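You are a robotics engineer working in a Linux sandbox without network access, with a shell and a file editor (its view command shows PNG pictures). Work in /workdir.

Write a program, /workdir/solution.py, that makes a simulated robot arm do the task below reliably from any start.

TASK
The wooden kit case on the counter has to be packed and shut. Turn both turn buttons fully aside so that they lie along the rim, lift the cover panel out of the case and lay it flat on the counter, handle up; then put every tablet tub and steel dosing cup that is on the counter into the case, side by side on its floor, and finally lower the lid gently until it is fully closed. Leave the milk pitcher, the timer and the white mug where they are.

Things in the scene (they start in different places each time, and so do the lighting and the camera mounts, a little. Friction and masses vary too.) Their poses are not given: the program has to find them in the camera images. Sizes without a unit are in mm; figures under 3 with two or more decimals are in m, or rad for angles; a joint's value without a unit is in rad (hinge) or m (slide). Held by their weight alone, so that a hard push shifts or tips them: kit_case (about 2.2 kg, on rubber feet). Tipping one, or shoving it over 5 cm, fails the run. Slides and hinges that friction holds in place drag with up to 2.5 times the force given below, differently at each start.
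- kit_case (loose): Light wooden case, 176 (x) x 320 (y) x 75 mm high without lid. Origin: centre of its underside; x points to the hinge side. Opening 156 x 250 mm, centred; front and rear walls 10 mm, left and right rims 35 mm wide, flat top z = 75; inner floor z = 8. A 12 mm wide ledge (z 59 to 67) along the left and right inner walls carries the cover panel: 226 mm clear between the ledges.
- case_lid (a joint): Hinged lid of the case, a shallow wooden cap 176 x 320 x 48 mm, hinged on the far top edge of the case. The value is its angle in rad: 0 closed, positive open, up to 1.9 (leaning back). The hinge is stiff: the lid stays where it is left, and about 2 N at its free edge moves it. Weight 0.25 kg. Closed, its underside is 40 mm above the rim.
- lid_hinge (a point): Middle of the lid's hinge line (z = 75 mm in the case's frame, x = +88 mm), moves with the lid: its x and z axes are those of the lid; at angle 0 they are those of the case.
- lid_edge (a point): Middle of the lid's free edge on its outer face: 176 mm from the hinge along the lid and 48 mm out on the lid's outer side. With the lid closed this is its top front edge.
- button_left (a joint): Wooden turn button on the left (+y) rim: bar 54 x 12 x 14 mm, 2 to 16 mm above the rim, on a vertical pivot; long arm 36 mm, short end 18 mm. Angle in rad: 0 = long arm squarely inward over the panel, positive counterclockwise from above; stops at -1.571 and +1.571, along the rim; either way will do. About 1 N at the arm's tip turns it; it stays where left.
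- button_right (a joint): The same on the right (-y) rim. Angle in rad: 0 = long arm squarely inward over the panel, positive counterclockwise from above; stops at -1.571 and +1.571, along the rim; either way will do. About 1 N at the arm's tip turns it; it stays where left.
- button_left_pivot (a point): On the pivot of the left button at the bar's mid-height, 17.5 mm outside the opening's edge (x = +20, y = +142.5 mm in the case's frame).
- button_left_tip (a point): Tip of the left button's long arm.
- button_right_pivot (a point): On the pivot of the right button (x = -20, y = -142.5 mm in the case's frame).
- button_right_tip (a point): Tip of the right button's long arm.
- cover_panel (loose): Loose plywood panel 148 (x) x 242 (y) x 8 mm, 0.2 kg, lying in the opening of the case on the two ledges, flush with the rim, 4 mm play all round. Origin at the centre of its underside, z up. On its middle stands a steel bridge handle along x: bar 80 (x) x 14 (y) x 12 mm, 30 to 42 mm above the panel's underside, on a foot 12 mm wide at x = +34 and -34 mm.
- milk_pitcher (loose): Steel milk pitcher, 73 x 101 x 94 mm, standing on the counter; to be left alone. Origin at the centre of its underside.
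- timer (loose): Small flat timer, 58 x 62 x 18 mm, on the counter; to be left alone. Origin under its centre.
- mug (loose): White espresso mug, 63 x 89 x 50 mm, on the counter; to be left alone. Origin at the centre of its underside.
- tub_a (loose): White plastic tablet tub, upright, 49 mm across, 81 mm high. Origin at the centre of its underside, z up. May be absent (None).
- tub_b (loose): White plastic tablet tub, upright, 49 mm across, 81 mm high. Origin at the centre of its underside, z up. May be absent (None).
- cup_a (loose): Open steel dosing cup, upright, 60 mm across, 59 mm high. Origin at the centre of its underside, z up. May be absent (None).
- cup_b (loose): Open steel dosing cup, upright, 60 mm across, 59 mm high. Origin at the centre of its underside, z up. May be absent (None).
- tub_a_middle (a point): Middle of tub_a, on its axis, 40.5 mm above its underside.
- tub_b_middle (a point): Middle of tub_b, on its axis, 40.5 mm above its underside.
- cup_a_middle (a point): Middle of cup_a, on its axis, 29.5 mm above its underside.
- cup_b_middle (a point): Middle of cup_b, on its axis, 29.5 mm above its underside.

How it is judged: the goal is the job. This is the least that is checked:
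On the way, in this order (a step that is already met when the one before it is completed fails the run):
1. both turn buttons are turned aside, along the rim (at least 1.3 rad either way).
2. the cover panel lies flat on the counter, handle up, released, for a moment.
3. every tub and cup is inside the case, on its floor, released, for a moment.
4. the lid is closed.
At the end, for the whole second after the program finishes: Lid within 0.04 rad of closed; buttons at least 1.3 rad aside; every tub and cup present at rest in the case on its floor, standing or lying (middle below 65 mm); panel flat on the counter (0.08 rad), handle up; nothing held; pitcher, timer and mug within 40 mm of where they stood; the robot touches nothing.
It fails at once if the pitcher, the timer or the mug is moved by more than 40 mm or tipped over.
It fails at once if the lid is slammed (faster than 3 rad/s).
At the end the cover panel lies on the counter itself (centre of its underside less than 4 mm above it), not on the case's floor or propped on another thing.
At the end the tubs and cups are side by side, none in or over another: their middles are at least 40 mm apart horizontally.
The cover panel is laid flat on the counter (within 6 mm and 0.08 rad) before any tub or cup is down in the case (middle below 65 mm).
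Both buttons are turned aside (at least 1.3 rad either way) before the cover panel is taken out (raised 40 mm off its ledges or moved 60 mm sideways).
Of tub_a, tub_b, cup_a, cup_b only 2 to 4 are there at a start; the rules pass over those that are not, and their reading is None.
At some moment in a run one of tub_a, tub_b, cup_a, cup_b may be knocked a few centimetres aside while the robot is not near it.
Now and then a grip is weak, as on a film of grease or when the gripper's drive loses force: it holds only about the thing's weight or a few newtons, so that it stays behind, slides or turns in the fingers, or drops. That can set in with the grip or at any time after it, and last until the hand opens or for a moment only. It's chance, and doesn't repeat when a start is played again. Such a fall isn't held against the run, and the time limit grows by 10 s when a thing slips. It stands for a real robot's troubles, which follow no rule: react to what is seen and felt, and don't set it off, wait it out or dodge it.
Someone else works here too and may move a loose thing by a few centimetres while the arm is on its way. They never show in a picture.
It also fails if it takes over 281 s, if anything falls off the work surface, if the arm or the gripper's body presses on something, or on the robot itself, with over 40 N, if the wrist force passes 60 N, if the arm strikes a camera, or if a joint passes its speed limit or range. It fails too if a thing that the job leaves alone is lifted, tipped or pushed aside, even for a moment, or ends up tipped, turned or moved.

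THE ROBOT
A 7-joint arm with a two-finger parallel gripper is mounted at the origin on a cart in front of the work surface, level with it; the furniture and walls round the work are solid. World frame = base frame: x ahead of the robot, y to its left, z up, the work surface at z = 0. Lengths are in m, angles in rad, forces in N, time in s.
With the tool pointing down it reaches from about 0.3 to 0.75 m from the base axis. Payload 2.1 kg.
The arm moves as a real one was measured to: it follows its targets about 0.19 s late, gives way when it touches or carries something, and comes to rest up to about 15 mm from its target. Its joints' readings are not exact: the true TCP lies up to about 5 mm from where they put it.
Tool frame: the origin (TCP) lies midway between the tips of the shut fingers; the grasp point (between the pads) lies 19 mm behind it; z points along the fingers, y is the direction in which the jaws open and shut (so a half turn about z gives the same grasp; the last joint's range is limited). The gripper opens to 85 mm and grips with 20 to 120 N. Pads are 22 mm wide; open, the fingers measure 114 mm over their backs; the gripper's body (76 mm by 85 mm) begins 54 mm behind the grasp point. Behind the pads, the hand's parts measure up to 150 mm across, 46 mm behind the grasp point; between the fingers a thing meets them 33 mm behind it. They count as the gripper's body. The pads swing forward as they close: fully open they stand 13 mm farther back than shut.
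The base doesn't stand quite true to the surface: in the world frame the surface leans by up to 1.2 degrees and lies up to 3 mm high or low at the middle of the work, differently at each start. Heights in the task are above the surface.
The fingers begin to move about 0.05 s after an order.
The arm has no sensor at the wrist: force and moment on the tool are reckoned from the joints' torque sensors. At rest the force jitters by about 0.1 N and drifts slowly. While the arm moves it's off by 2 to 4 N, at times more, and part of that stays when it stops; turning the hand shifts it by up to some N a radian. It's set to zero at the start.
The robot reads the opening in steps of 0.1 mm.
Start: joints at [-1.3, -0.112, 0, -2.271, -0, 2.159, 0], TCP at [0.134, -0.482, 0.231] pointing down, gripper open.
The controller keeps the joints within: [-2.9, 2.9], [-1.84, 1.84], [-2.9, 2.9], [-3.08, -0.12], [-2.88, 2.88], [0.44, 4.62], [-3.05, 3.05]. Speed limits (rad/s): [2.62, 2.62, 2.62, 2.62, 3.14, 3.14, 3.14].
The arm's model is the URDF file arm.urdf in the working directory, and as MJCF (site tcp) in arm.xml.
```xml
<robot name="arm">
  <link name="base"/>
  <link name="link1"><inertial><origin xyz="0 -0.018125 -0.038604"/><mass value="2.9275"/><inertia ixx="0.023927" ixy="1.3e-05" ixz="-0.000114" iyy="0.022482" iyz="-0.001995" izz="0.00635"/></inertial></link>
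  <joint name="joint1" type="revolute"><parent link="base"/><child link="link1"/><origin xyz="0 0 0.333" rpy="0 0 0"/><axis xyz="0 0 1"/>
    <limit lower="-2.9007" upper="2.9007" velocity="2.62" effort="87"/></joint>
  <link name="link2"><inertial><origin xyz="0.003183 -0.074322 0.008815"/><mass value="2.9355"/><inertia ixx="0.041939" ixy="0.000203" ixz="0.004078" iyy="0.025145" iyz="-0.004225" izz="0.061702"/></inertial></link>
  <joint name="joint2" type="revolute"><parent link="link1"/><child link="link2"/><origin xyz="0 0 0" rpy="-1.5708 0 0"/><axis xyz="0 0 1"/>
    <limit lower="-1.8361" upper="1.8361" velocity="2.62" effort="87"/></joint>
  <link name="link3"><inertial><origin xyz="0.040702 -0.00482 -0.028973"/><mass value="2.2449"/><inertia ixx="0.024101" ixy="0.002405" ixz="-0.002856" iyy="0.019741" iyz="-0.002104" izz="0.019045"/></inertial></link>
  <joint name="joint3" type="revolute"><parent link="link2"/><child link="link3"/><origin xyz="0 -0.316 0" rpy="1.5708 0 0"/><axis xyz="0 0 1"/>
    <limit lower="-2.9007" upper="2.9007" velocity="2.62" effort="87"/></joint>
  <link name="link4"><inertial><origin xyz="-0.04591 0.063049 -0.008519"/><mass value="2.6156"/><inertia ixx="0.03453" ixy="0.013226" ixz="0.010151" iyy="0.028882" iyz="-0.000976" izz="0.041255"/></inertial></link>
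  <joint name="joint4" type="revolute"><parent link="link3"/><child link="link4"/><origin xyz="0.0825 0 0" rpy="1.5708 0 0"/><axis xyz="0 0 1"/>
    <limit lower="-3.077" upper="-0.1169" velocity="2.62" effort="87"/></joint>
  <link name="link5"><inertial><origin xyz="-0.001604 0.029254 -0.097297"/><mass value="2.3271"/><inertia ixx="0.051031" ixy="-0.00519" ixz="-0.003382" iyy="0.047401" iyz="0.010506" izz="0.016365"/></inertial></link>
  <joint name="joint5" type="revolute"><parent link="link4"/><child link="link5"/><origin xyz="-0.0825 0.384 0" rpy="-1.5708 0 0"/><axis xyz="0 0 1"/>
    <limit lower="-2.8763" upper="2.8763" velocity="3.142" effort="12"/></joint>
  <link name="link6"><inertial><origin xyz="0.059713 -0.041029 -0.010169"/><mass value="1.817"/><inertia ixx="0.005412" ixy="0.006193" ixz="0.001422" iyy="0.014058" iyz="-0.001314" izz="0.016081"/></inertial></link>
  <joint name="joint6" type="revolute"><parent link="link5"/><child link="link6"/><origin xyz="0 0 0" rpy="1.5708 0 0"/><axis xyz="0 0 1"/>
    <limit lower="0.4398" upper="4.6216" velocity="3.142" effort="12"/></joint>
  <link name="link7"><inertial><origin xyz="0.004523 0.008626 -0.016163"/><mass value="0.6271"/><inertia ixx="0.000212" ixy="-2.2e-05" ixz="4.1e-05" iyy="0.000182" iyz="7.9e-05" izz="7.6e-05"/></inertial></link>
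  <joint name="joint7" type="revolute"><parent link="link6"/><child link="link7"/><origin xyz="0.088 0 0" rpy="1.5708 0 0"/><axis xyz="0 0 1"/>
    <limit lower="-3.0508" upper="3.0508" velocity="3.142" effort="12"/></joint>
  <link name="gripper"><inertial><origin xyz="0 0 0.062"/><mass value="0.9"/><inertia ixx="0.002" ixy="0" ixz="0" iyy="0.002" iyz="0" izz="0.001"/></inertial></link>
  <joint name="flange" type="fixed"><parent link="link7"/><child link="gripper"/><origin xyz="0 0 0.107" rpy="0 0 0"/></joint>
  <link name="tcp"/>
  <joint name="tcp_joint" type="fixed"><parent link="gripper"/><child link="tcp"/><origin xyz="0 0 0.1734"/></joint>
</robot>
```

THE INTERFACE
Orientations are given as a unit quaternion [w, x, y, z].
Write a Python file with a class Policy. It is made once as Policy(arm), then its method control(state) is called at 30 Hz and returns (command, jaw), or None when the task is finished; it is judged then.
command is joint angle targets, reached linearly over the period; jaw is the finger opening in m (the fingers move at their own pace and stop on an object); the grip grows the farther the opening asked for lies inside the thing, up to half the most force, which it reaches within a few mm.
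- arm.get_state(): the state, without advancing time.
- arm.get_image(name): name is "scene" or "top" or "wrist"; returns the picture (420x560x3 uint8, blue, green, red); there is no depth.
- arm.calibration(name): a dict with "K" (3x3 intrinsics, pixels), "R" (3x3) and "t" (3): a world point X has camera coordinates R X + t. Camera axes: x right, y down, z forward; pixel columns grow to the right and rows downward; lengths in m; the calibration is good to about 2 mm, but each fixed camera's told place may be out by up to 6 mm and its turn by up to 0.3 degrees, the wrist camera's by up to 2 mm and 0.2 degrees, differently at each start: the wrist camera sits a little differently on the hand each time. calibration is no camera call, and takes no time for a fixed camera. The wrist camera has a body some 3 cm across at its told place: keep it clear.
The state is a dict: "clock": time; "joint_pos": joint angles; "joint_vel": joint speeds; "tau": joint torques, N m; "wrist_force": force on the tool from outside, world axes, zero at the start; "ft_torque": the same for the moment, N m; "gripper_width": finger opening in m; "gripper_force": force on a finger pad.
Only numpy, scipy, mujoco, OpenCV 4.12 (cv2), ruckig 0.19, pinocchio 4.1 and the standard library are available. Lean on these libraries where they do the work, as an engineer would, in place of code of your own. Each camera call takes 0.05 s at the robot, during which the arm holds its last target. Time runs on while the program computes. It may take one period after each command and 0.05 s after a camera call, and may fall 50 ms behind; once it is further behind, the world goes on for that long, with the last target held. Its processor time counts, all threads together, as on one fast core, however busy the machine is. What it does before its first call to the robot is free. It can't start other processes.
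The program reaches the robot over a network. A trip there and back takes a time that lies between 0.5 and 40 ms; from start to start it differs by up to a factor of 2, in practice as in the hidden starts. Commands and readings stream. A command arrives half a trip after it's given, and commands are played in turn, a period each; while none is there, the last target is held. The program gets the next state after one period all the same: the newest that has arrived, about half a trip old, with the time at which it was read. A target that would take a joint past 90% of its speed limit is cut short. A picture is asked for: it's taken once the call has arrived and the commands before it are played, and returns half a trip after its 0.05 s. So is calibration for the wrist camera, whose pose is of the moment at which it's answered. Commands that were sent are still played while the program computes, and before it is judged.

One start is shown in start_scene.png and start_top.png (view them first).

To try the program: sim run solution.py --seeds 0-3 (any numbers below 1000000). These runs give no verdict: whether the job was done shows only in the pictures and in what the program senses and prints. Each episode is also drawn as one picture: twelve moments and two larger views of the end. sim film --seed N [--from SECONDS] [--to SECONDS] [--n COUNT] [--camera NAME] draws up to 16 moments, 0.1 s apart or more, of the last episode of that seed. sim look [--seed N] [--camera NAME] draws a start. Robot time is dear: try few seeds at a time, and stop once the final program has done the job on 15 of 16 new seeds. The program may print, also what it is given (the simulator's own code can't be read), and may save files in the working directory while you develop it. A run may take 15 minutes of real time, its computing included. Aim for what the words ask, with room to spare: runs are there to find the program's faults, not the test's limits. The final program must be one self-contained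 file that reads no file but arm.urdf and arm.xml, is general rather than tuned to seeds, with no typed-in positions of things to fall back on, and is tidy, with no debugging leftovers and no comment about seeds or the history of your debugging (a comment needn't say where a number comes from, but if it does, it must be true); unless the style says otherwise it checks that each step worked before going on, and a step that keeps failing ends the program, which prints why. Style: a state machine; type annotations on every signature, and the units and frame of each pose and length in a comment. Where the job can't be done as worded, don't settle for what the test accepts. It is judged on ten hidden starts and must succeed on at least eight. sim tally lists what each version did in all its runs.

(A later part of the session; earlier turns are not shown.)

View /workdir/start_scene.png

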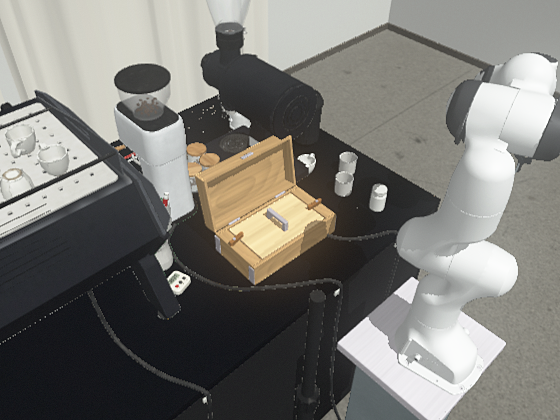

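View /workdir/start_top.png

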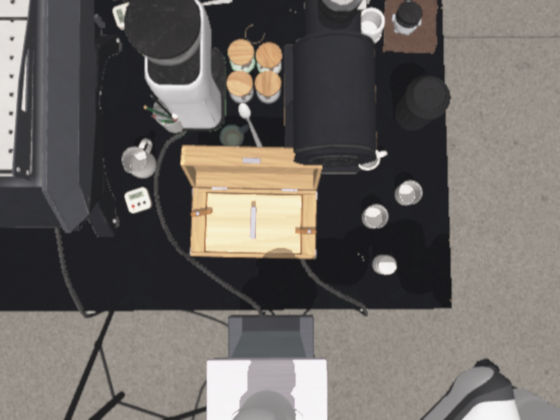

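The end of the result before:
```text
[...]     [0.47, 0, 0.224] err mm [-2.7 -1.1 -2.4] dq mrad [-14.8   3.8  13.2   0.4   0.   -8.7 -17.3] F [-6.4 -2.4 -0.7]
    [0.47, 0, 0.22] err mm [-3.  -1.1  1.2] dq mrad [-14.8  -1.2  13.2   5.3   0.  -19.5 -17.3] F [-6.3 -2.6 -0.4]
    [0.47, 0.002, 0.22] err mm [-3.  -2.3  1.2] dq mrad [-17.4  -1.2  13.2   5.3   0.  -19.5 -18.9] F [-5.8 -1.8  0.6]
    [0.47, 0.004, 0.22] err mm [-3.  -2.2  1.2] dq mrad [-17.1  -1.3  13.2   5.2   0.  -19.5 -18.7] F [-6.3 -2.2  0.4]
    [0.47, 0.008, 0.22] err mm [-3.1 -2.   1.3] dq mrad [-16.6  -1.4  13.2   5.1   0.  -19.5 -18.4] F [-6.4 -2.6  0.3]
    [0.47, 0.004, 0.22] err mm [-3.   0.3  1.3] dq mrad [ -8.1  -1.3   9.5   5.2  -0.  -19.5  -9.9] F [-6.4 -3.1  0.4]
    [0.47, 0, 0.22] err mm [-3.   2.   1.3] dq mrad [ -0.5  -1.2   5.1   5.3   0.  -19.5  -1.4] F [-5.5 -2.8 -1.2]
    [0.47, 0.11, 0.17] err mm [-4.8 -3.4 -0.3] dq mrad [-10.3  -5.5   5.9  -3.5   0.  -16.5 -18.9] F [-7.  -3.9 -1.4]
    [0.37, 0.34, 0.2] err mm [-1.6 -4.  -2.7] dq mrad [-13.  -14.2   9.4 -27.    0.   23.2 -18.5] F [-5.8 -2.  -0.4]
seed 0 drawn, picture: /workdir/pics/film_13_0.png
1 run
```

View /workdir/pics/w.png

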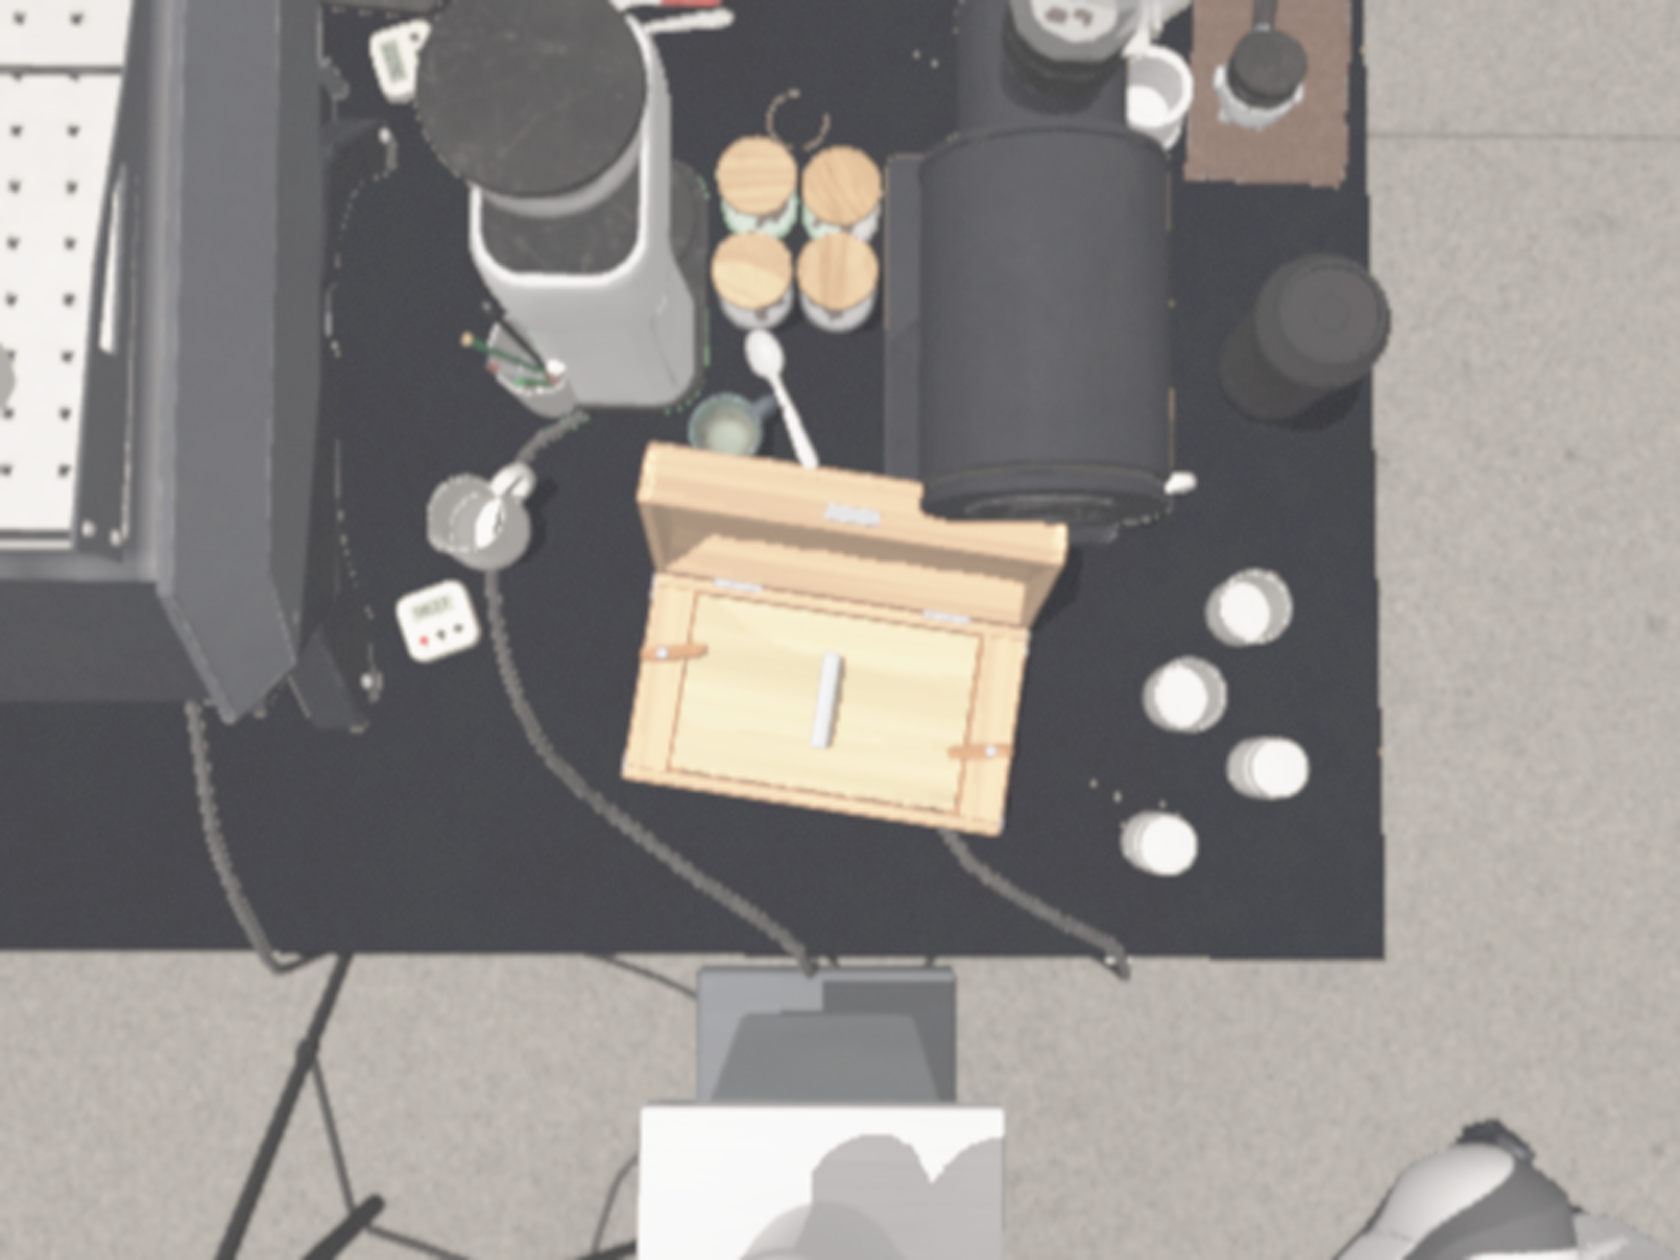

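```bash
cd /workdir; cat > dev/m4.py <<'E'
import pickle,cv2,numpy as np
log,pics=pickle.load(open('data/p1.pkl','rb'))
w=[p['wrist'][0] for p in pics]
cv2.imwrite('pics/w.png',np.vstack([np.hstack(w[i:i+3]) for i in range(0,6,3)]))
d=pickle.load(open('data/s0.pkl','rb'))
def tri(a,b):
    P=[d[n][1]['K']@np.c_[d[n][1]['R'],d[n][1]['t']] for n in('top','scene')]
    X=cv2.triangulatePoints(P[0],P[1],np.array(a,float)[:,None]/3,np.array(b,float)[:,None]/3)[:,0];X=X/X[3]
    return X[:3].round(3),[((p@X)[:2]/(p@X)[2]*3).round() for p in P]
print('pole',tri((372,1205),(915,870)))
print('EK rear centre',tri((1045,515),(858,335)))
print('EK rear top',tri((1045,470),(865,255)))
print('white hopper',tri((530,85),(392,252)))
print('espresso corner',tri((230,718),(485,720)))
print('espresso foot',tri((355,728),(500,972)))
E
python3 dev/m4.py; python3 -c "import matplotlib; print(matplotlib.__version__)"
```

View /workdir/pics/w.png

View /workdir/pics/film_13_0.png

```text
pole (array([0.148, 0.293, 0.324]), [array([ 383., 1217.]), array([900., 870.])])
EK rear centre (array([ 0.63 , -0.162,  0.307]), [array([1047.,  517.]), array([856., 335.])])
EK rear top (array([ 0.635, -0.161,  0.395]), [array([1062.,  488.]), array([849., 254.])])
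white hopper (array([0.878, 0.176, 0.454]), [array([537.,  92.]), array([386., 250.])])
espresso corner (array([0.479, 0.404, 0.319]), [array([240., 728.]), array([473., 718.])])
espresso foot (array([0.49 , 0.429, 0.003]), [array([348., 722.]), array([508., 973.])])
Traceback (most recent call last):
  File "<string>", line 1, in <module>
    import matplotlib; print(matplotlib.__version__)
    ^^^^^^^^^^^^^^^^^
ModuleNotFoundError: No module named 'matplotlib'
```

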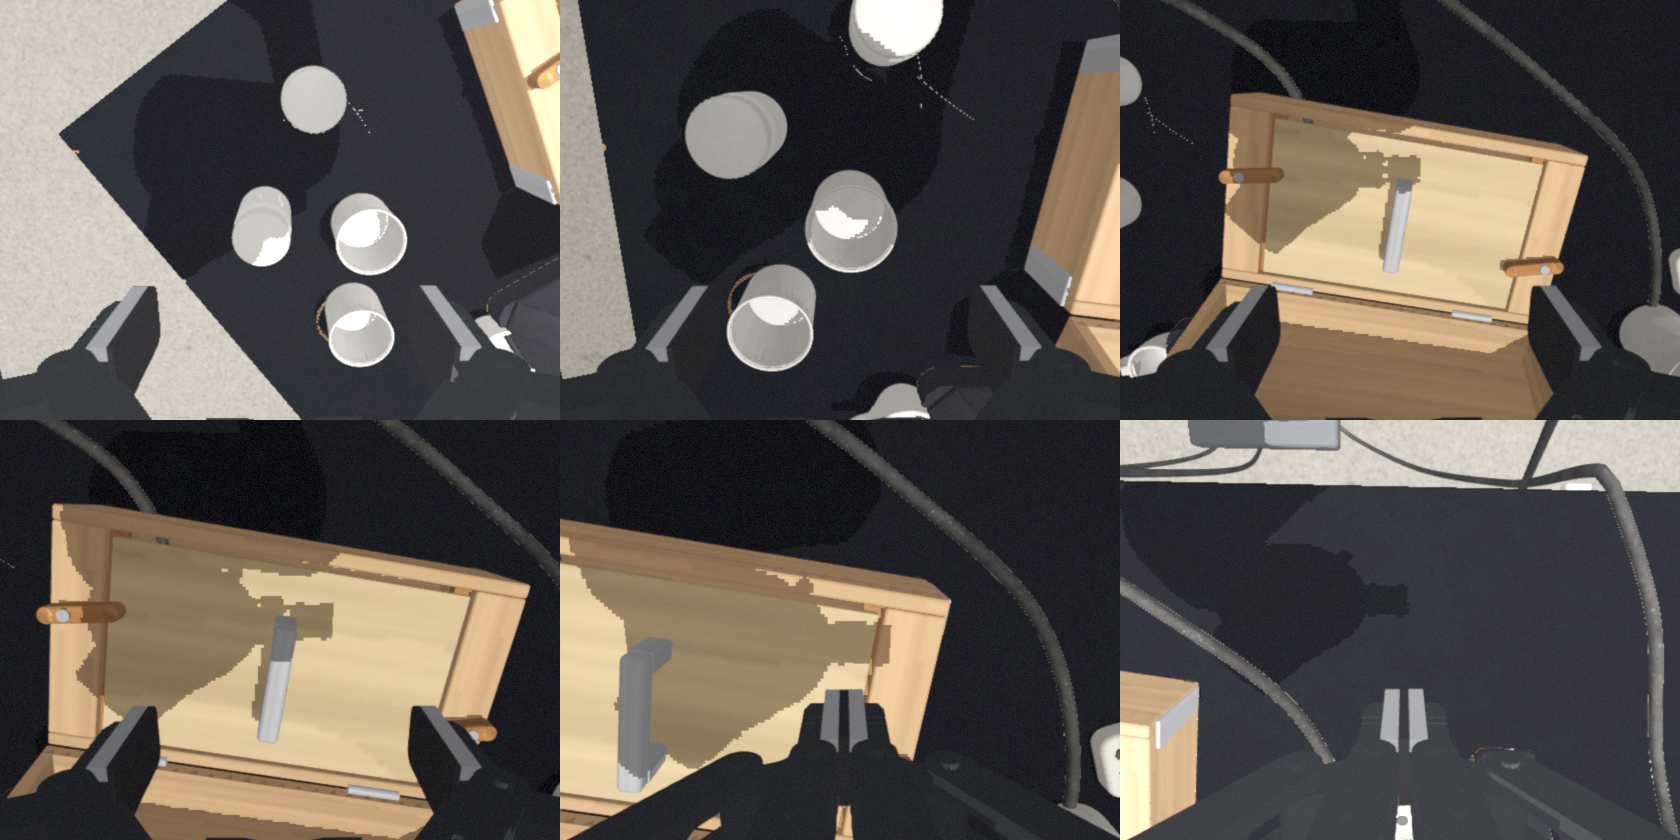

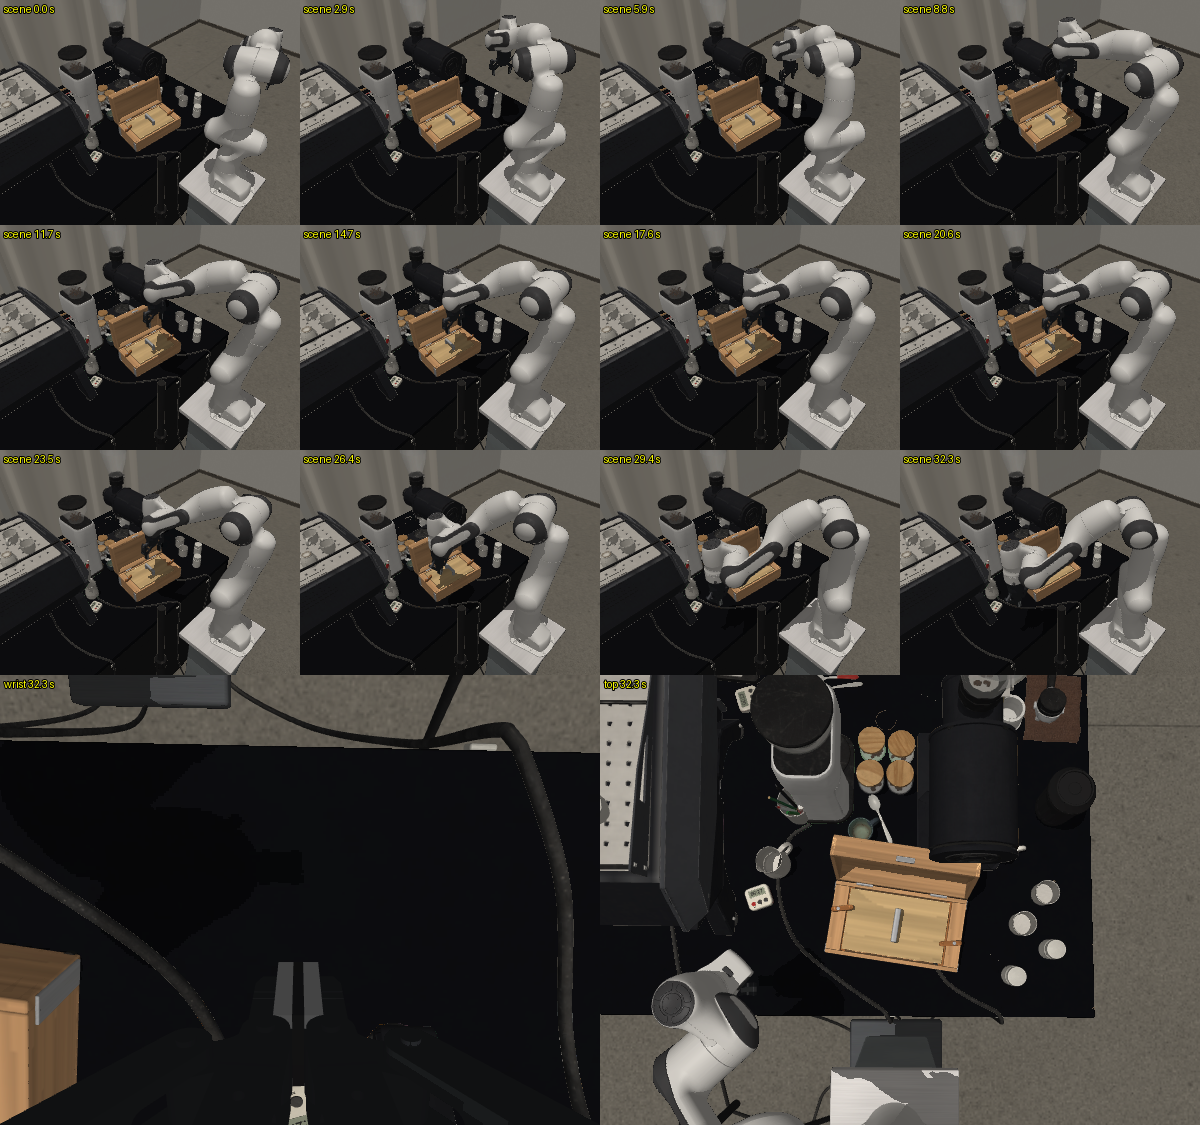

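```bash
cd /workdir; cat > dev/id.py <<'E'
import pickle,numpy as np,mujoco
np.set_printoptions(linewidth=200,suppress=True,precision=2)
log,pics=pickle.load(open('data/p1.pkl','rb'))
t=np.array([l[0]['clock'] for l in log]);q=np.array([l[0]['joint_pos'] for l in log]);v=np.array([l[0]['joint_vel'] for l in log]);tau=np.array([l[0]['tau'] for l in log]);c=np.array([l[1] for l in log])
F=np.array([l[0]['wrist_force'] for l in log])
print(np.diff(t)[:12],np.unique(np.diff(t).round(2)))
for i in list(range(0,80,3))+list(range(97,180,3)): print(i,'%.2f'%t[i],(c[i]-q[i])*1000,v[i],F[i])
w=[(l[0]['clock'],l[2],l[0]['gripper_width'],l[0]['gripper_force']) for l in log if l[2]==0][:40:2];print(np.array(w)*[1,1,1000,1])
E
python3 dev/id.py
```

```text
[0.03 0.03 0.03 0.03 0.03 0.03 0.03 0.03 0.03 0.03 0.03 0.03] [0.02 0.03 0.24 0.25]
0 0.00 [ 0.08 -0.51 -0.05 -0.75 -0.01  0.93  0.  ] [-0. -0. -0.  0.  0.  0. -0.] [0. 0. 0.]
3 0.09 [ 1.71 -0.98 -0.05 -1.07 -0.02  0.78 -0.2 ] [ 0. -0.  0.  0. -0.  0.  0.] [ 0.03 -0.07  0.11]
6 0.19 [ 8.3  -2.82 -0.03 -2.31 -0.01  0.15 -1.  ] [-0. -0.  0.  0. -0. -0.  0.] [ 0.   -0.08  0.08]
9 0.29 [22.22 -6.55 -0.4  -4.71 -0.   -1.14 -2.64] [ 0.    0.    0.01 -0.   -0.    0.    0.  ] [-0.27 -0.9  -0.1 ]
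12 0.39 [ 43.06 -11.94  -1.84  -7.87  -0.01  -3.34  -5.23] [ 0.05  0.    0.01 -0.   -0.    0.   -0.  ] [-1.   -0.42  0.4 ]
15 0.49 [ 65.71 -18.21  -2.73 -10.73  -0.02  -6.6   -8.64] [ 0.14 -0.    0.01 -0.   -0.    0.    0.  ] [-1.79  0.21 -0.42]
18 0.59 [ 87.8  -24.02  -3.75 -11.99  -0.01 -11.01 -12.73] [ 0.23 -0.    0.01 -0.   -0.   -0.    0.  ] [-1.04  0.16 -1.84]
21 0.69 [107.8  -27.74  -5.21 -10.14  -0.01 -16.6  -17.39] [ 0.33 -0.    0.02  0.   -0.    0.    0.  ] [-2.25  0.02 -0.33]
24 0.79 [124.29 -27.23  -7.    -3.55   0.   -23.25 -22.68] [ 0.42 -0.01  0.02  0.    0.   -0.   -0.  ] [-1.43  0.15 -0.44]
27 0.89 [135.97 -20.39  -8.91   8.79  -0.01 -30.05 -28.32] [ 0.5  -0.03  0.02  0.    0.   -0.02 -0.01] [-1.65  0.78 -2.55]
30 0.99 [141.87  -7.11 -10.74  27.13  -0.01 -36.33 -33.6 ] [ 0.55 -0.04  0.02 -0.    0.   -0.02 -0.03] [-1.07  0.3  -1.18]
33 1.09 [141.48  10.45 -12.3   49.55  -0.01 -42.69 -38.66] [ 0.58 -0.01  0.01  0.04 -0.   -0.04 -0.04] [-2.22 -0.05 -0.67]
36 1.19 [135.06  28.93 -13.41  70.11  -0.02 -46.91 -43.26] [ 0.59  0.    0.01  0.09  0.   -0.06 -0.05] [-1.86  0.49 -1.11]
39 1.29 [123.47  48.51 -14.03  87.62  -0.02 -48.5  -46.76] [ 0.56  0.02  0.    0.15  0.   -0.09 -0.07] [-3.47 -0.63 -0.45]
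42 1.39 [107.99  63.66 -14.33  98.44   0.01 -48.16 -48.64] [ 0.51  0.08  0.    0.2   0.   -0.09 -0.08] [-2.82  1.06 -1.55]
45 1.49 [ 90.16  70.24 -14.41 101.02  -0.02 -46.92 -48.34] [ 0.45  0.14 -0.    0.24 -0.   -0.08 -0.09] [-2.4   0.47 -0.43]
48 1.59 [ 71.44  68.   -14.41  95.85  -0.01 -44.94 -45.77] [ 0.37  0.18 -0.    0.25 -0.   -0.07 -0.09] [-3.51  1.16 -0.38]
51 1.69 [ 53.1   59.13 -14.41  84.49  -0.   -42.07 -41.36] [ 0.28  0.19 -0.    0.24 -0.   -0.06 -0.09] [-4.26 -0.3  -0.85]
54 1.79 [ 36.41  46.59 -14.41  69.42  -0.02 -38.33 -35.86] [ 0.2   0.17  0.    0.2   0.   -0.05 -0.07] [-3.31  0.24 -0.97]
57 1.89 [ 22.9   33.67 -14.41  53.84  -0.   -34.23 -30.15] [ 0.12  0.13  0.    0.16  0.   -0.04 -0.06] [-2.99  0.59 -0.72]
60 1.99 [ 14.36  23.36 -14.43  41.33   0.01 -30.68 -25.28] [ 0.06  0.08 -0.    0.1   0.   -0.03 -0.04] [-3.27  0.18 -1.33]
63 2.09 [ 11.35  17.19 -14.41  33.88  -0.01 -28.29 -21.71] [ 0.01  0.04 -0.    0.05 -0.   -0.02 -0.03] [-4.53  0.09 -1.6 ]
66 2.19 [ 11.24  14.43 -14.35  30.36  -0.01 -26.86 -19.16] [-0.    0.02  0.    0.02 -0.   -0.01 -0.02] [-4.1   0.07 -1.41]
69 2.29 [ 11.23  13.64 -14.36  29.04  -0.   -26.02 -18.  ] [ 0.    0.    0.    0.01 -0.   -0.01 -0.01] [-5.41  0.68 -1.23]
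72 2.39 [ 11.23  13.63 -14.36  28.6   -0.   -25.55 -17.52] [-0. -0. -0.  0.  0. -0. -0.] [-5.17  0.33 -1.77]
75 2.49 [ 11.24  13.61 -14.36  28.4   -0.01 -25.3  -17.31] [-0. -0. -0.  0. -0. -0. -0.] [-5.    0.12 -1.82]
78 2.59 [ 11.23  13.62 -14.36  28.36  -0.01 -25.25 -17.23] [-0. -0. -0. -0.  0.  0.  0.] [-4.85  0.19 -1.7 ]
97 3.43 [ 11.34  13.78 -14.34  28.39  -0.01 -25.07 -17.56] [-0.  0.  0. -0.  0. -0.  0.] [-4.63  0.07 -1.63]
100 3.53 [ 12.65  16.06 -14.36  28.89  -0.01 -23.3  -22.67] [-0. -0. -0. -0. -0.  0. -0.] [-4.68  0.2  -1.55]
103 3.63 [ 16.37  22.56 -14.35  30.33  -0.01 -18.2  -36.45] [-0.    0.    0.    0.    0.    0.   -0.03] [-4.57 -0.37 -1.89]
106 3.73 [ 22.96  33.84 -14.36  33.13  -0.01  -9.14 -57.65] [ 0.    0.01 -0.    0.   -0.    0.   -0.09] [-4.39  0.19 -1.91]
109 3.83 [ 30.97  48.45 -14.36  37.04  -0.02   3.77 -82.96] [ 0.03  0.05 -0.    0.01 -0.    0.   -0.18] [-4.71 -0.83  0.07]
112 3.93 [  38.05   64.11  -14.35   41.61   -0.01   19.66 -109.12] [ 0.07  0.1  -0.    0.03 -0.   -0.   -0.28] [-6.11  0.2   0.03]
115 4.03 [  42.93   78.49  -14.35   46.4    -0.     36.04 -132.55] [ 0.1   0.15 -0.    0.05  0.    0.05 -0.39] [-5.39 -0.41 -0.09]
118 4.13 [  45.28   89.49  -14.36   52.22   -0.01   44.02 -150.03] [ 0.13  0.21 -0.    0.06  0.    0.14 -0.48] [-4.93 -1.05 -0.14]
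121 4.23 [  45.22   95.31  -14.36   58.01   -0.01   45.03 -159.13] [ 0.14  0.26 -0.    0.08 -0.    0.18 -0.54] [-5.58 -2.3  -0.07]
124 4.33 [  42.98   95.14  -14.35   62.03   -0.01   41.68 -158.5 ] [ 0.14  0.29 -0.    0.1  -0.    0.18 -0.58] [-5.83 -1.2  -0.74]
127 4.43 [  38.92   88.98  -14.35   62.9    -0.01   35.67 -148.08] [ 0.14  0.3  -0.    0.12 -0.    0.17 -0.57] [-5.29 -0.72 -0.14]
130 4.53 [  33.53   77.57  -14.36   59.97   -0.01   28.35 -129.03] [ 0.12  0.29 -0.    0.13  0.    0.15 -0.52] [-5.67 -1.39 -0.57]
133 4.63 [  27.43   62.38  -14.36   53.49   -0.     20.81 -103.77] [ 0.1   0.25 -0.    0.13  0.    0.11 -0.45] [-6.55 -1.6  -0.87]
136 4.73 [ 21.33  45.55 -14.36  44.6   -0.01  13.96 -75.94] [ 0.07  0.2   0.    0.11 -0.    0.08 -0.34] [-6.03 -2.19 -1.02]
139 4.83 [ 16.28  30.03 -14.36  35.2   -0.02   8.74 -50.41] [ 0.04  0.14 -0.    0.09  0.    0.04 -0.23] [-5.8  -2.13 -0.75]
142 4.93 [ 13.31  19.17 -14.35  27.66  -0.01   6.1  -32.8 ] [ 0.02  0.08  0.    0.06 -0.    0.01 -0.13] [-6.17 -1.43 -1.36]
145 5.03 [ 12.5   14.   -14.34  22.95  -0.01   5.75 -23.69] [ 0.    0.03 -0.    0.03  0.    0.   -0.06] [-6.28 -2.62 -0.06]
148 5.13 [ 12.5   12.75 -14.36  20.71   0.     5.73 -19.46] [-0.   -0.   -0.    0.01  0.   -0.   -0.03] [-6.66 -2.87 -0.39]
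151 5.23 [ 12.5   12.75 -14.36  19.57  -0.01   5.74 -17.67] [-0.    0.   -0.    0.01 -0.    0.   -0.01] [-6.95 -3.05  0.47]
154 5.33 [ 12.5   12.75 -14.35  19.03  -0.02   5.75 -16.89] [-0.  0.  0.  0. -0. -0. -0.] [-6.85 -2.64 -0.68]
157 5.43 [ 12.5   12.75 -14.35  18.95  -0.02   5.74 -16.58] [ 0. -0.  0.  0.  0.  0. -0.] [-6.78 -2.8  -0.33]
160 5.53 [ 12.51  12.74 -14.36  18.96   0.     5.74 -16.41] [ 0. -0.  0. -0.  0. -0. -0.] [-6.71 -2.79 -0.47]
163 5.63 [ 12.49  12.75 -14.35  18.94   0.     5.75 -16.36] [-0.  0. -0.  0. -0.  0.  0.] [-6.83 -2.61 -0.48]
166 5.73 [ 12.49  12.75 -14.36  18.94  -0.01   5.75 -16.34] [-0.  0.  0. -0. -0.  0. -0.] [-6.55 -2.81 -0.32]
169 5.83 [ 12.48  12.74 -14.36  18.94   0.     5.75 -16.33] [ 0. -0. -0. -0.  0.  0.  0.] [-6.7  -2.52 -0.55]
172 5.93 [ 12.5   12.75 -14.35  18.94  -0.01   5.74 -16.31] [ 0. -0.  0.  0.  0. -0.  0.] [-6.61 -2.64 -0.6 ]
175 6.03 [ 12.5   12.76 -14.36  18.96  -0.02   5.73 -16.31] [ 0.  0.  0.  0. -0.  0.  0.] [-6.63 -2.55 -0.56]
178 6.34 [ 12.6   12.36 -14.35  18.68  -0.02   5.59 -16.21] [ 0.  0. -0. -0. -0. -0.  0.] [-6.4  -2.34 -0.72]
[[24.64  0.   85.03  0.  ]
 [24.71  0.   85.03  0.  ]
 [24.77  0.   77.22  0.  ]
 [24.84  0.   68.2   0.  ]
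 [24.91  0.   58.63  0.  ]
 [24.98  0.   48.62  0.  ]
 [25.04  0.   38.28  0.  ]
 [25.11  0.   27.72  0.  ]
 [25.18  0.   17.05  0.  ]
 [25.24  0.    6.71  0.  ]
 [25.31  0.    0.11  0.  ]
 [25.38  0.    0.    0.  ]
 [25.44  0.    0.    0.  ]
 [25.51  0.    0.    0.  ]
 [25.57  0.    0.    0.  ]
 [25.64  0.    0.    0.  ]
 [25.71  0.    0.    0.  ]
 [25.77  0.    0.    0.  ]
 [25.84  0.    0.    0.  ]
 [25.91  0.    0.    0.  ]]
```

```bash
cd /workdir; mkdir -p src; cat > src/a_head.py <<'E'
"""Pack the wooden kit case and shut it.

A state machine turns the two buttons aside, lays the cover panel on the counter, stows the
tubs and cups and lowers the lid. Things are located by fitting the outlines of simple solids
to the camera pictures, and every step is checked by sight or touch before the next begins.

Units: m, rad, N, s; px in pictures. Frames:
  world  the robot's base: x ahead, y left, z up, as the joint readings put it.
  case   origin under the case's centre, x to the hinge, y to the left, z up.
  panel  origin under the panel's centre, x along the handle, z up.
  tool   origin at the TCP, z along the fingers, y along the jaws' travel.
A "hand pose" is [x, y, z, yaw, lean]: the TCP in the world frame (m), the heading of the tool's
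x axis (rad), and how far the fingers point ahead of straight down along that heading (rad).
A "body pose" is [x, y, z, roll, pitch, yaw] in the world frame (m, rad).
"""
from __future__ import annotations

from collections import deque
from collections.abc import Callable, Generator, Sequence
from dataclasses import dataclass, field
from enum import Enum, auto
from functools import cached_property
from itertools import product
from typing import Any

import cv2
import mujoco
import numpy as np
import ruckig
from scipy import ndimage
from scipy.optimize import least_squares
from scipy.spatial.transform import Rotation

Array = np.ndarray
cv2.setNumThreads(1)

E
cat > src/c_motion.py <<'E'
# ------------------------------------------------------------------------------------ motion

PERIOD = 1 / 30             # s, one control tick
LAG = 0.17                  # s, the part of the arm's lag that is cancelled by leading the target
SERVO_P = 1.2               # outer joint loop: proportional gain
SERVO_I = 4.0               # 1/s, integral gain
SERVO_CREEP = 0.05          # rad/s, extra integration that frees a joint held by stiction
SERVO_TRIM = 0.04           # rad, limit of the integral
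TURN_RADIUS = 0.2           # m of path that a rad of hand rotation counts for
FAST, CARRY, SLOW, TOUCH = 0.35, 0.25, 0.08, 0.025   # m/s
BUMP = 16.0                 # N, change of wrist force that stops any move


def hand_rotation(yaw: float, lean: float) -> Array:
    """The tool's axes in the world frame, for a hand pose's yaw and lean (rad)."""
    return Rotation.from_euler("ZYX", [yaw, -lean, np.pi]).as_matrix()


def hand_pose(point: Sequence[float], yaw: float, lean: float = 0.0) -> Array:
    """The hand pose with the TCP at a world point (m), with yaw and lean in rad."""
    return np.array([*point, yaw, lean], float)


def raised(pose: Array, height: float) -> Array:
    """A hand pose moved vertically to a world height (m)."""
    return np.array([pose[0], pose[1], height, pose[3], pose[4]])


class Robot:
    """Cartesian moves with a force guard. The generator methods yield once per control tick."""

    def __init__(self) -> None:
        self.model = mujoco.MjModel.from_xml_path("arm.xml")
        self.data = mujoco.MjData(self.model)
        self.state: dict[str, Any] = {}
        self.plan: deque[Array] = deque(maxlen=3)      # rad, the latest planned joint angles
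        self.target = np.zeros(5)                      # the planned hand pose
        self.trim = np.zeros(7)                        # rad, the servo's integral
        self.forces: deque[Array] = deque(maxlen=3)    # N, world frame, the latest wrist forces
        self.jaw = JAW_OPEN                            # m, the opening asked for

    def sense(self, state: dict[str, Any]) -> None:
        self.state = state
        self.forces.append(np.asarray(state["wrist_force"]))
        if not self.plan:
            self.hold_here()

    def command(self) -> tuple[Array, float]:
        """Joint targets (rad) and jaw opening (m): the plan, led by the lag and servoed."""
        error = self.plan[0] - self.state["joint_pos"]
        stuck = np.abs(self.state["joint_vel"]) < 0.004
        creep = SERVO_CREEP * stuck * np.sign(error) * ramp(np.abs(error), 0.0005, 0.002)
        self.trim = np.clip(self.trim + PERIOD * (SERVO_I * error + creep), -SERVO_TRIM, SERVO_TRIM)
        lead = LAG * (self.plan[-1] - self.plan[-2]) / PERIOD
        joints = self.plan[-1] + lead + np.clip(SERVO_P * error, -0.06, 0.06) + self.trim
        low, high = self.model.jnt_range.T
        return np.clip(joints, low + 0.05, high - 0.05), self.jaw

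    def forward(self, joints: Array) -> tuple[Array, Array]:
        """The TCP (m) and the tool's axes in the world frame, at some joint angles (rad)."""
        self.data.qpos[:] = joints
        mujoco.mj_kinematics(self.model, self.data)
        return self.data.site_xpos[0].copy(), self.data.site_xmat[0].reshape(3, 3).copy()

    def inverse(self, pose: Array, joints: Array) -> Array:
        """Joint angles (rad) for a hand pose, from nearby ones, with the elbow kept upright."""
        wanted = hand_rotation(pose[3], pose[4])
        jacobian = np.zeros((7, 7))
        jacobian[6, 2] = 1.0
        for _ in range(3):
            point, axes = self.forward(joints)
            mujoco.mj_comPos(self.model, self.data)
            mujoco.mj_jacSite(self.model, self.data, jacobian[:3], jacobian[3:6], 0)
            turn = Rotation.from_matrix(wanted @ axes.T).as_rotvec()
            error = np.r_[pose[:3] - point, turn, -0.05 * joints[2]]
            normal = jacobian.T @ jacobian + 1e-4 * np.eye(7)
            joints = joints + np.linalg.solve(normal, jacobian.T @ error)
        return joints

    @property
    def pose(self) -> Array:
        """The measured hand pose."""
        point, axes = self.forward(self.state["joint_pos"])
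        return hand_pose(point, np.arctan2(axes[1, 0], axes[0, 0]), np.arcsin(axes[2, 0]))

    @property
    def force(self) -> Array:
        """The smoothed wrist force (N, world frame)."""
        return np.mean(self.forces, axis=0)

    @property
    def width(self) -> float:
        """The measured jaw opening (m)."""
        return self.state["gripper_width"]

    def hold_here(self) -> None:
        """Drop the plan and stay at the measured pose."""
        self.plan.extend([np.array(self.state["joint_pos"])] * 3)
        self.target = self.pose

    def wait(self, seconds: float) -> Generator[None, None, None]:
        for _ in range(round(seconds / PERIOD)):
            self.plan.append(self.plan[-1])
            yield

    def settle(self, tolerance: float = 0.0015) -> Generator[None, None, None]:
        """Wait, a second at most, until the TCP rests within `tolerance` (m) of its target."""
        for _ in range(30):
            yield from self.wait(PERIOD)
            near = np.linalg.norm(self.pose[:3] - self.target[:3]) < tolerance
            if near and np.abs(self.state["joint_vel"]).max() < 0.015:
                return

    def set_jaw(self, opening: float) -> Generator[None, None, None]:
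        """Ask for an opening (m) and wait until the fingers have stopped."""
        self.jaw = float(np.clip(opening, 0.0, JAW_OPEN))
        yield from self.wait(0.2)
        for _ in range(15):
            before = self.width
            yield from self.wait(0.1)
            if abs(self.width - before) < 0.0004:
                return

    def move(self, waypoints: Sequence[Array], speed: float = FAST, limit: float = BUMP,
             along: Array | None = None, abort: Callable[[], bool] | None = None,
             ) -> Generator[None, None, bool]:
        """Pass through hand poses at `speed` (m/s); return whether the last one was reached.

        The move stops early when `abort` says so, when the wrist force has changed by BUMP, or
        when it has grown by `limit` (N) in the direction `along` (unit vector, world frame).
        """
        start = self.force
        for pose in time_path([self.target, *waypoints], speed):
            change = self.force - start
            touched = along is not None and change @ along > limit
            if touched or np.linalg.norm(change) > BUMP or (abort is not None and abort()):
                self.hold_here()
                return False
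            self.target = pose
            self.plan.append(self.inverse(pose, self.plan[-1]))
            yield
        return True


def time_path(waypoints: Sequence[Array], speed: float) -> Array:
    """One hand pose per tick along a polyline of hand poses, at `speed` (m/s), corners rounded."""
    points = np.array(waypoints)
    steps = np.diff(points, axis=0) * [1, 1, 1, TURN_RADIUS, TURN_RADIUS]
    lengths = np.r_[0.0, np.cumsum(np.linalg.norm(steps, axis=1) + 1e-6)]
    request, profile = ruckig.InputParameter(1), ruckig.Trajectory(1)
    request.current_position, request.target_position = [0.0], [lengths[-1]]
    request.max_velocity, request.max_acceleration, request.max_jerk = [speed], [0.8], [6.0]
    ruckig.Ruckig(1).calculate(request, profile)
    times = np.arange(-2 * PERIOD, profile.duration + 4 * PERIOD, PERIOD)
    travel = [profile.at_time(t)[0][0] for t in np.clip(times, 0.0, profile.duration)]
    path = np.column_stack([np.interp(travel, lengths, column) for column in points.T])
    return ndimage.uniform_filter1d(path, 7, axis=0, mode="nearest")


E
cat src/a_head.py > dev/probe2.py; cat >> dev/probe2.py <<'E'
JAW_OPEN=0.085
def ramp(v,a,b): return np.clip((v-a)/(b-a),0,1)
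E
cat src/c_motion.py >> dev/probe2.py; cat >> dev/probe2.py <<'E'
import pickle,time
class Policy:
    def __init__(s,arm): s.arm=arm; s.r=Robot(); s.g=s.run(); s.log=[]; s.pics=[]
    def go(s,p,yaw,lean=0,speed=FAST,pic=False):
        r=s.r; n=len(s.log); f=r.force
        ok=yield from r.move([hand_pose(p,yaw,lean)],speed); t=r.state['clock']
        e=max(np.linalg.norm(l[1]-l[2]) for l in s.log[n:]); df=max(np.linalg.norm(l[0]['wrist_force']-f) for l in s.log[n:])
        yield from r.settle()
        print(p,ok,'track %.1f dF %.1f settle %.2f'%(e*1000,df,r.state['clock']-t),((r.pose-r.target)*1000).round(1))
        if pic: s.pics.append({'state':r.state,**{n:(s.arm.get_image(n),s.arm.calibration(n)) for n in('wrist','top','scene')}})
    def run(s):
        yield from s.go([0.46,-0.33,0.24],-0.3,pic=True)
        yield from s.go([0.50,-0.34,0.14],0,0.2,pic=True)
        yield from s.go([0.50,-0.34,0.2],0,0.2,SLOW)
        yield from s.go([0.49,0,0.28],0,pic=True)
        yield from s.go([0.49,0.1,0.2],0,0.2,pic=True)
        yield from s.go([0.49,0.1,0.16],0,0.2,TOUCH)
        s.r.jaw=0.05
        yield from s.go([0.49,0.09,0.16],0,0.2,TOUCH,pic=True)
        n=len(s.log); yield from s.r.wait(1.5); print('hunt',np.ptp([l[1] for l in s.log[n:]],axis=0)*1000)
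        fn='/workdir/data/p2_%d.pkl'%time.time_ns(); pickle.dump((s.log,s.pics),open(fn,'wb')); print(fn)
    def control(s,st):
        s.r.sense(st)
        try: next(s.g)
        except StopIteration: return None
        s.log.append((st,s.r.pose[:3],s.r.forward(s.r.plan[0])[0]))
        return s.r.command()
E
sim run dev/probe2.py --seeds 9-11
```

```text
seed 9: ran (20.36 s)
  peaks (forces smoothed over 0.04 s; joint_speed as a share of its limit): {'wrist_N': 12.29, 'joint_speed': 0.44}; upsets: ['tub_a was moved 22 mm at 3.9 s']
  printed:
    [0.46, -0.33, 0.24] True track 14.8 dF 4.3 settle 1.00 [-3.2 -3.6 -1.9 -7.   1.5]
    [0.5, -0.34, 0.14] True track 22.4 dF 4.7 settle 1.00 [ -4.8  -1.4  -2.5 -13.8  -7.9]
    [0.5, -0.34, 0.2] True track 15.1 dF 3.1 settle 1.00 [-0.8 -2.1  0.1  6.6  0.9]
    [0.49, 0, 0.28] True track 43.5 dF 7.7 settle 1.00 [  0.3   2.2  -2.6 -33.   -4.7]
    [0.49, 0.1, 0.2] True track 78.5 dF 15.7 settle 1.00 [-10.6  43.7   2.   72.9   3.8]
    [0.49, 0.1, 0.16] True track 45.0 dF 10.0 settle 1.00 [-12.1  39.7  -1.4   7.1  -6.4]
    [0.49, 0.09, 0.16] False track 56.9 dF 16.9 settle 1.00 [  0.2 -39.9  -4.3 -66.3  -9.1]
    hunt [10.48924124 63.42905639 11.65838133]
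    /workdir/data/p2_1799222181353937323.pkl
seed 10: ran (20.42 s)
  peaks (forces smoothed over 0.04 s; joint_speed as a share of its limit): {'wrist_N': 13.21, 'joint_speed': 0.55}; upsets: ['tub_a knocked at 16.8 s']
  printed:
    [0.46, -0.33, 0.24] True track 13.7 dF 4.0 settle 1.00 [-1.4  0.8 -2.6 -1.5 -1. ]
    [0.5, -0.34, 0.14] True track 24.5 dF 4.6 settle 1.00 [-5.3 -1.  -2.7 -5.2 -8.3]
    [0.5, -0.34, 0.2] True track 28.9 dF 6.3 settle 1.00 [-28.6 -34.9  -3.6 -38.2  -4.2]
    [0.49, 0, 0.28] False track 73.1 dF 17.0 settle 1.00 [-5.6 25.1 -4.  55.  -8.4]
    [0.49, 0.1, 0.2] True track 61.4 dF 10.1 settle 1.00 [  1.1 -26.9  -3.1 -54.3 -10.4]
    [0.49, 0.1, 0.16] True track 46.3 dF 7.3 settle 1.00 [  8.  -34.    4.2 -56.9   8. ]
    [0.49, 0.09, 0.16] True track 66.2 dF 11.5 settle 1.00 [ -6.1  16.8  -4.  -19.3  -9.7]
    hunt [ 31.21827479 152.1863581    8.83571177]
    /workdir/data/p2_1799222169632800129.pkl
seed 11: ran (26.91 s)
  peaks (forces smoothed over 0.04 s; joint_speed as a share of its limit): {'wrist_N': 12.84, 'joint_speed': 0.47}; upsets: ['cup_b knocked at 24.0 s']
  printed:
    [0.46, -0.33, 0.24] True track 14.0 dF 4.0 settle 1.00 [-0.3 -1.2  0.4 -1.1  6.3]
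    [0.5, -0.34, 0.14] True track 21.6 dF 3.9 settle 1.00 [ -5.2  -2.5  -2.3 -11.3  -7.1]
    [0.5, -0.34, 0.2] True track 17.5 dF 4.4 settle 1.00 [-14.  -15.4  -3.6 -37.4  -7.5]
    [0.49, 0, 0.28] True track 58.8 dF 13.1 settle 1.00 [-5.7 65.8 -1.  46.7 -1.1]
    [0.49, 0.1, 0.2] False track 74.3 dF 16.3 settle 1.00 [ -2.5 -13.    0.3 -40.5  -1.6]
    [0.49, 0.1, 0.16] True track 72.4 dF 14.4 settle 1.00 [ 1.1  0.1  1.9 35.   4.9]
    [0.49, 0.09, 0.16] True track 63.8 dF 12.7 settle 1.00 [  9.7 -49.    2.9 -20.6   4. ]
    hunt [ 36.61094145 169.54699359  12.70250632]
    /workdir/data/p2_1799222183637969397.pkl
seed 9 drawn, picture: /workdir/pics/film_16_9.png
seed 10 drawn, picture: /workdir/pics/film_16_10.png
seed 11 drawn, picture: /workdir/pics/film_16_11.png
3 run
```

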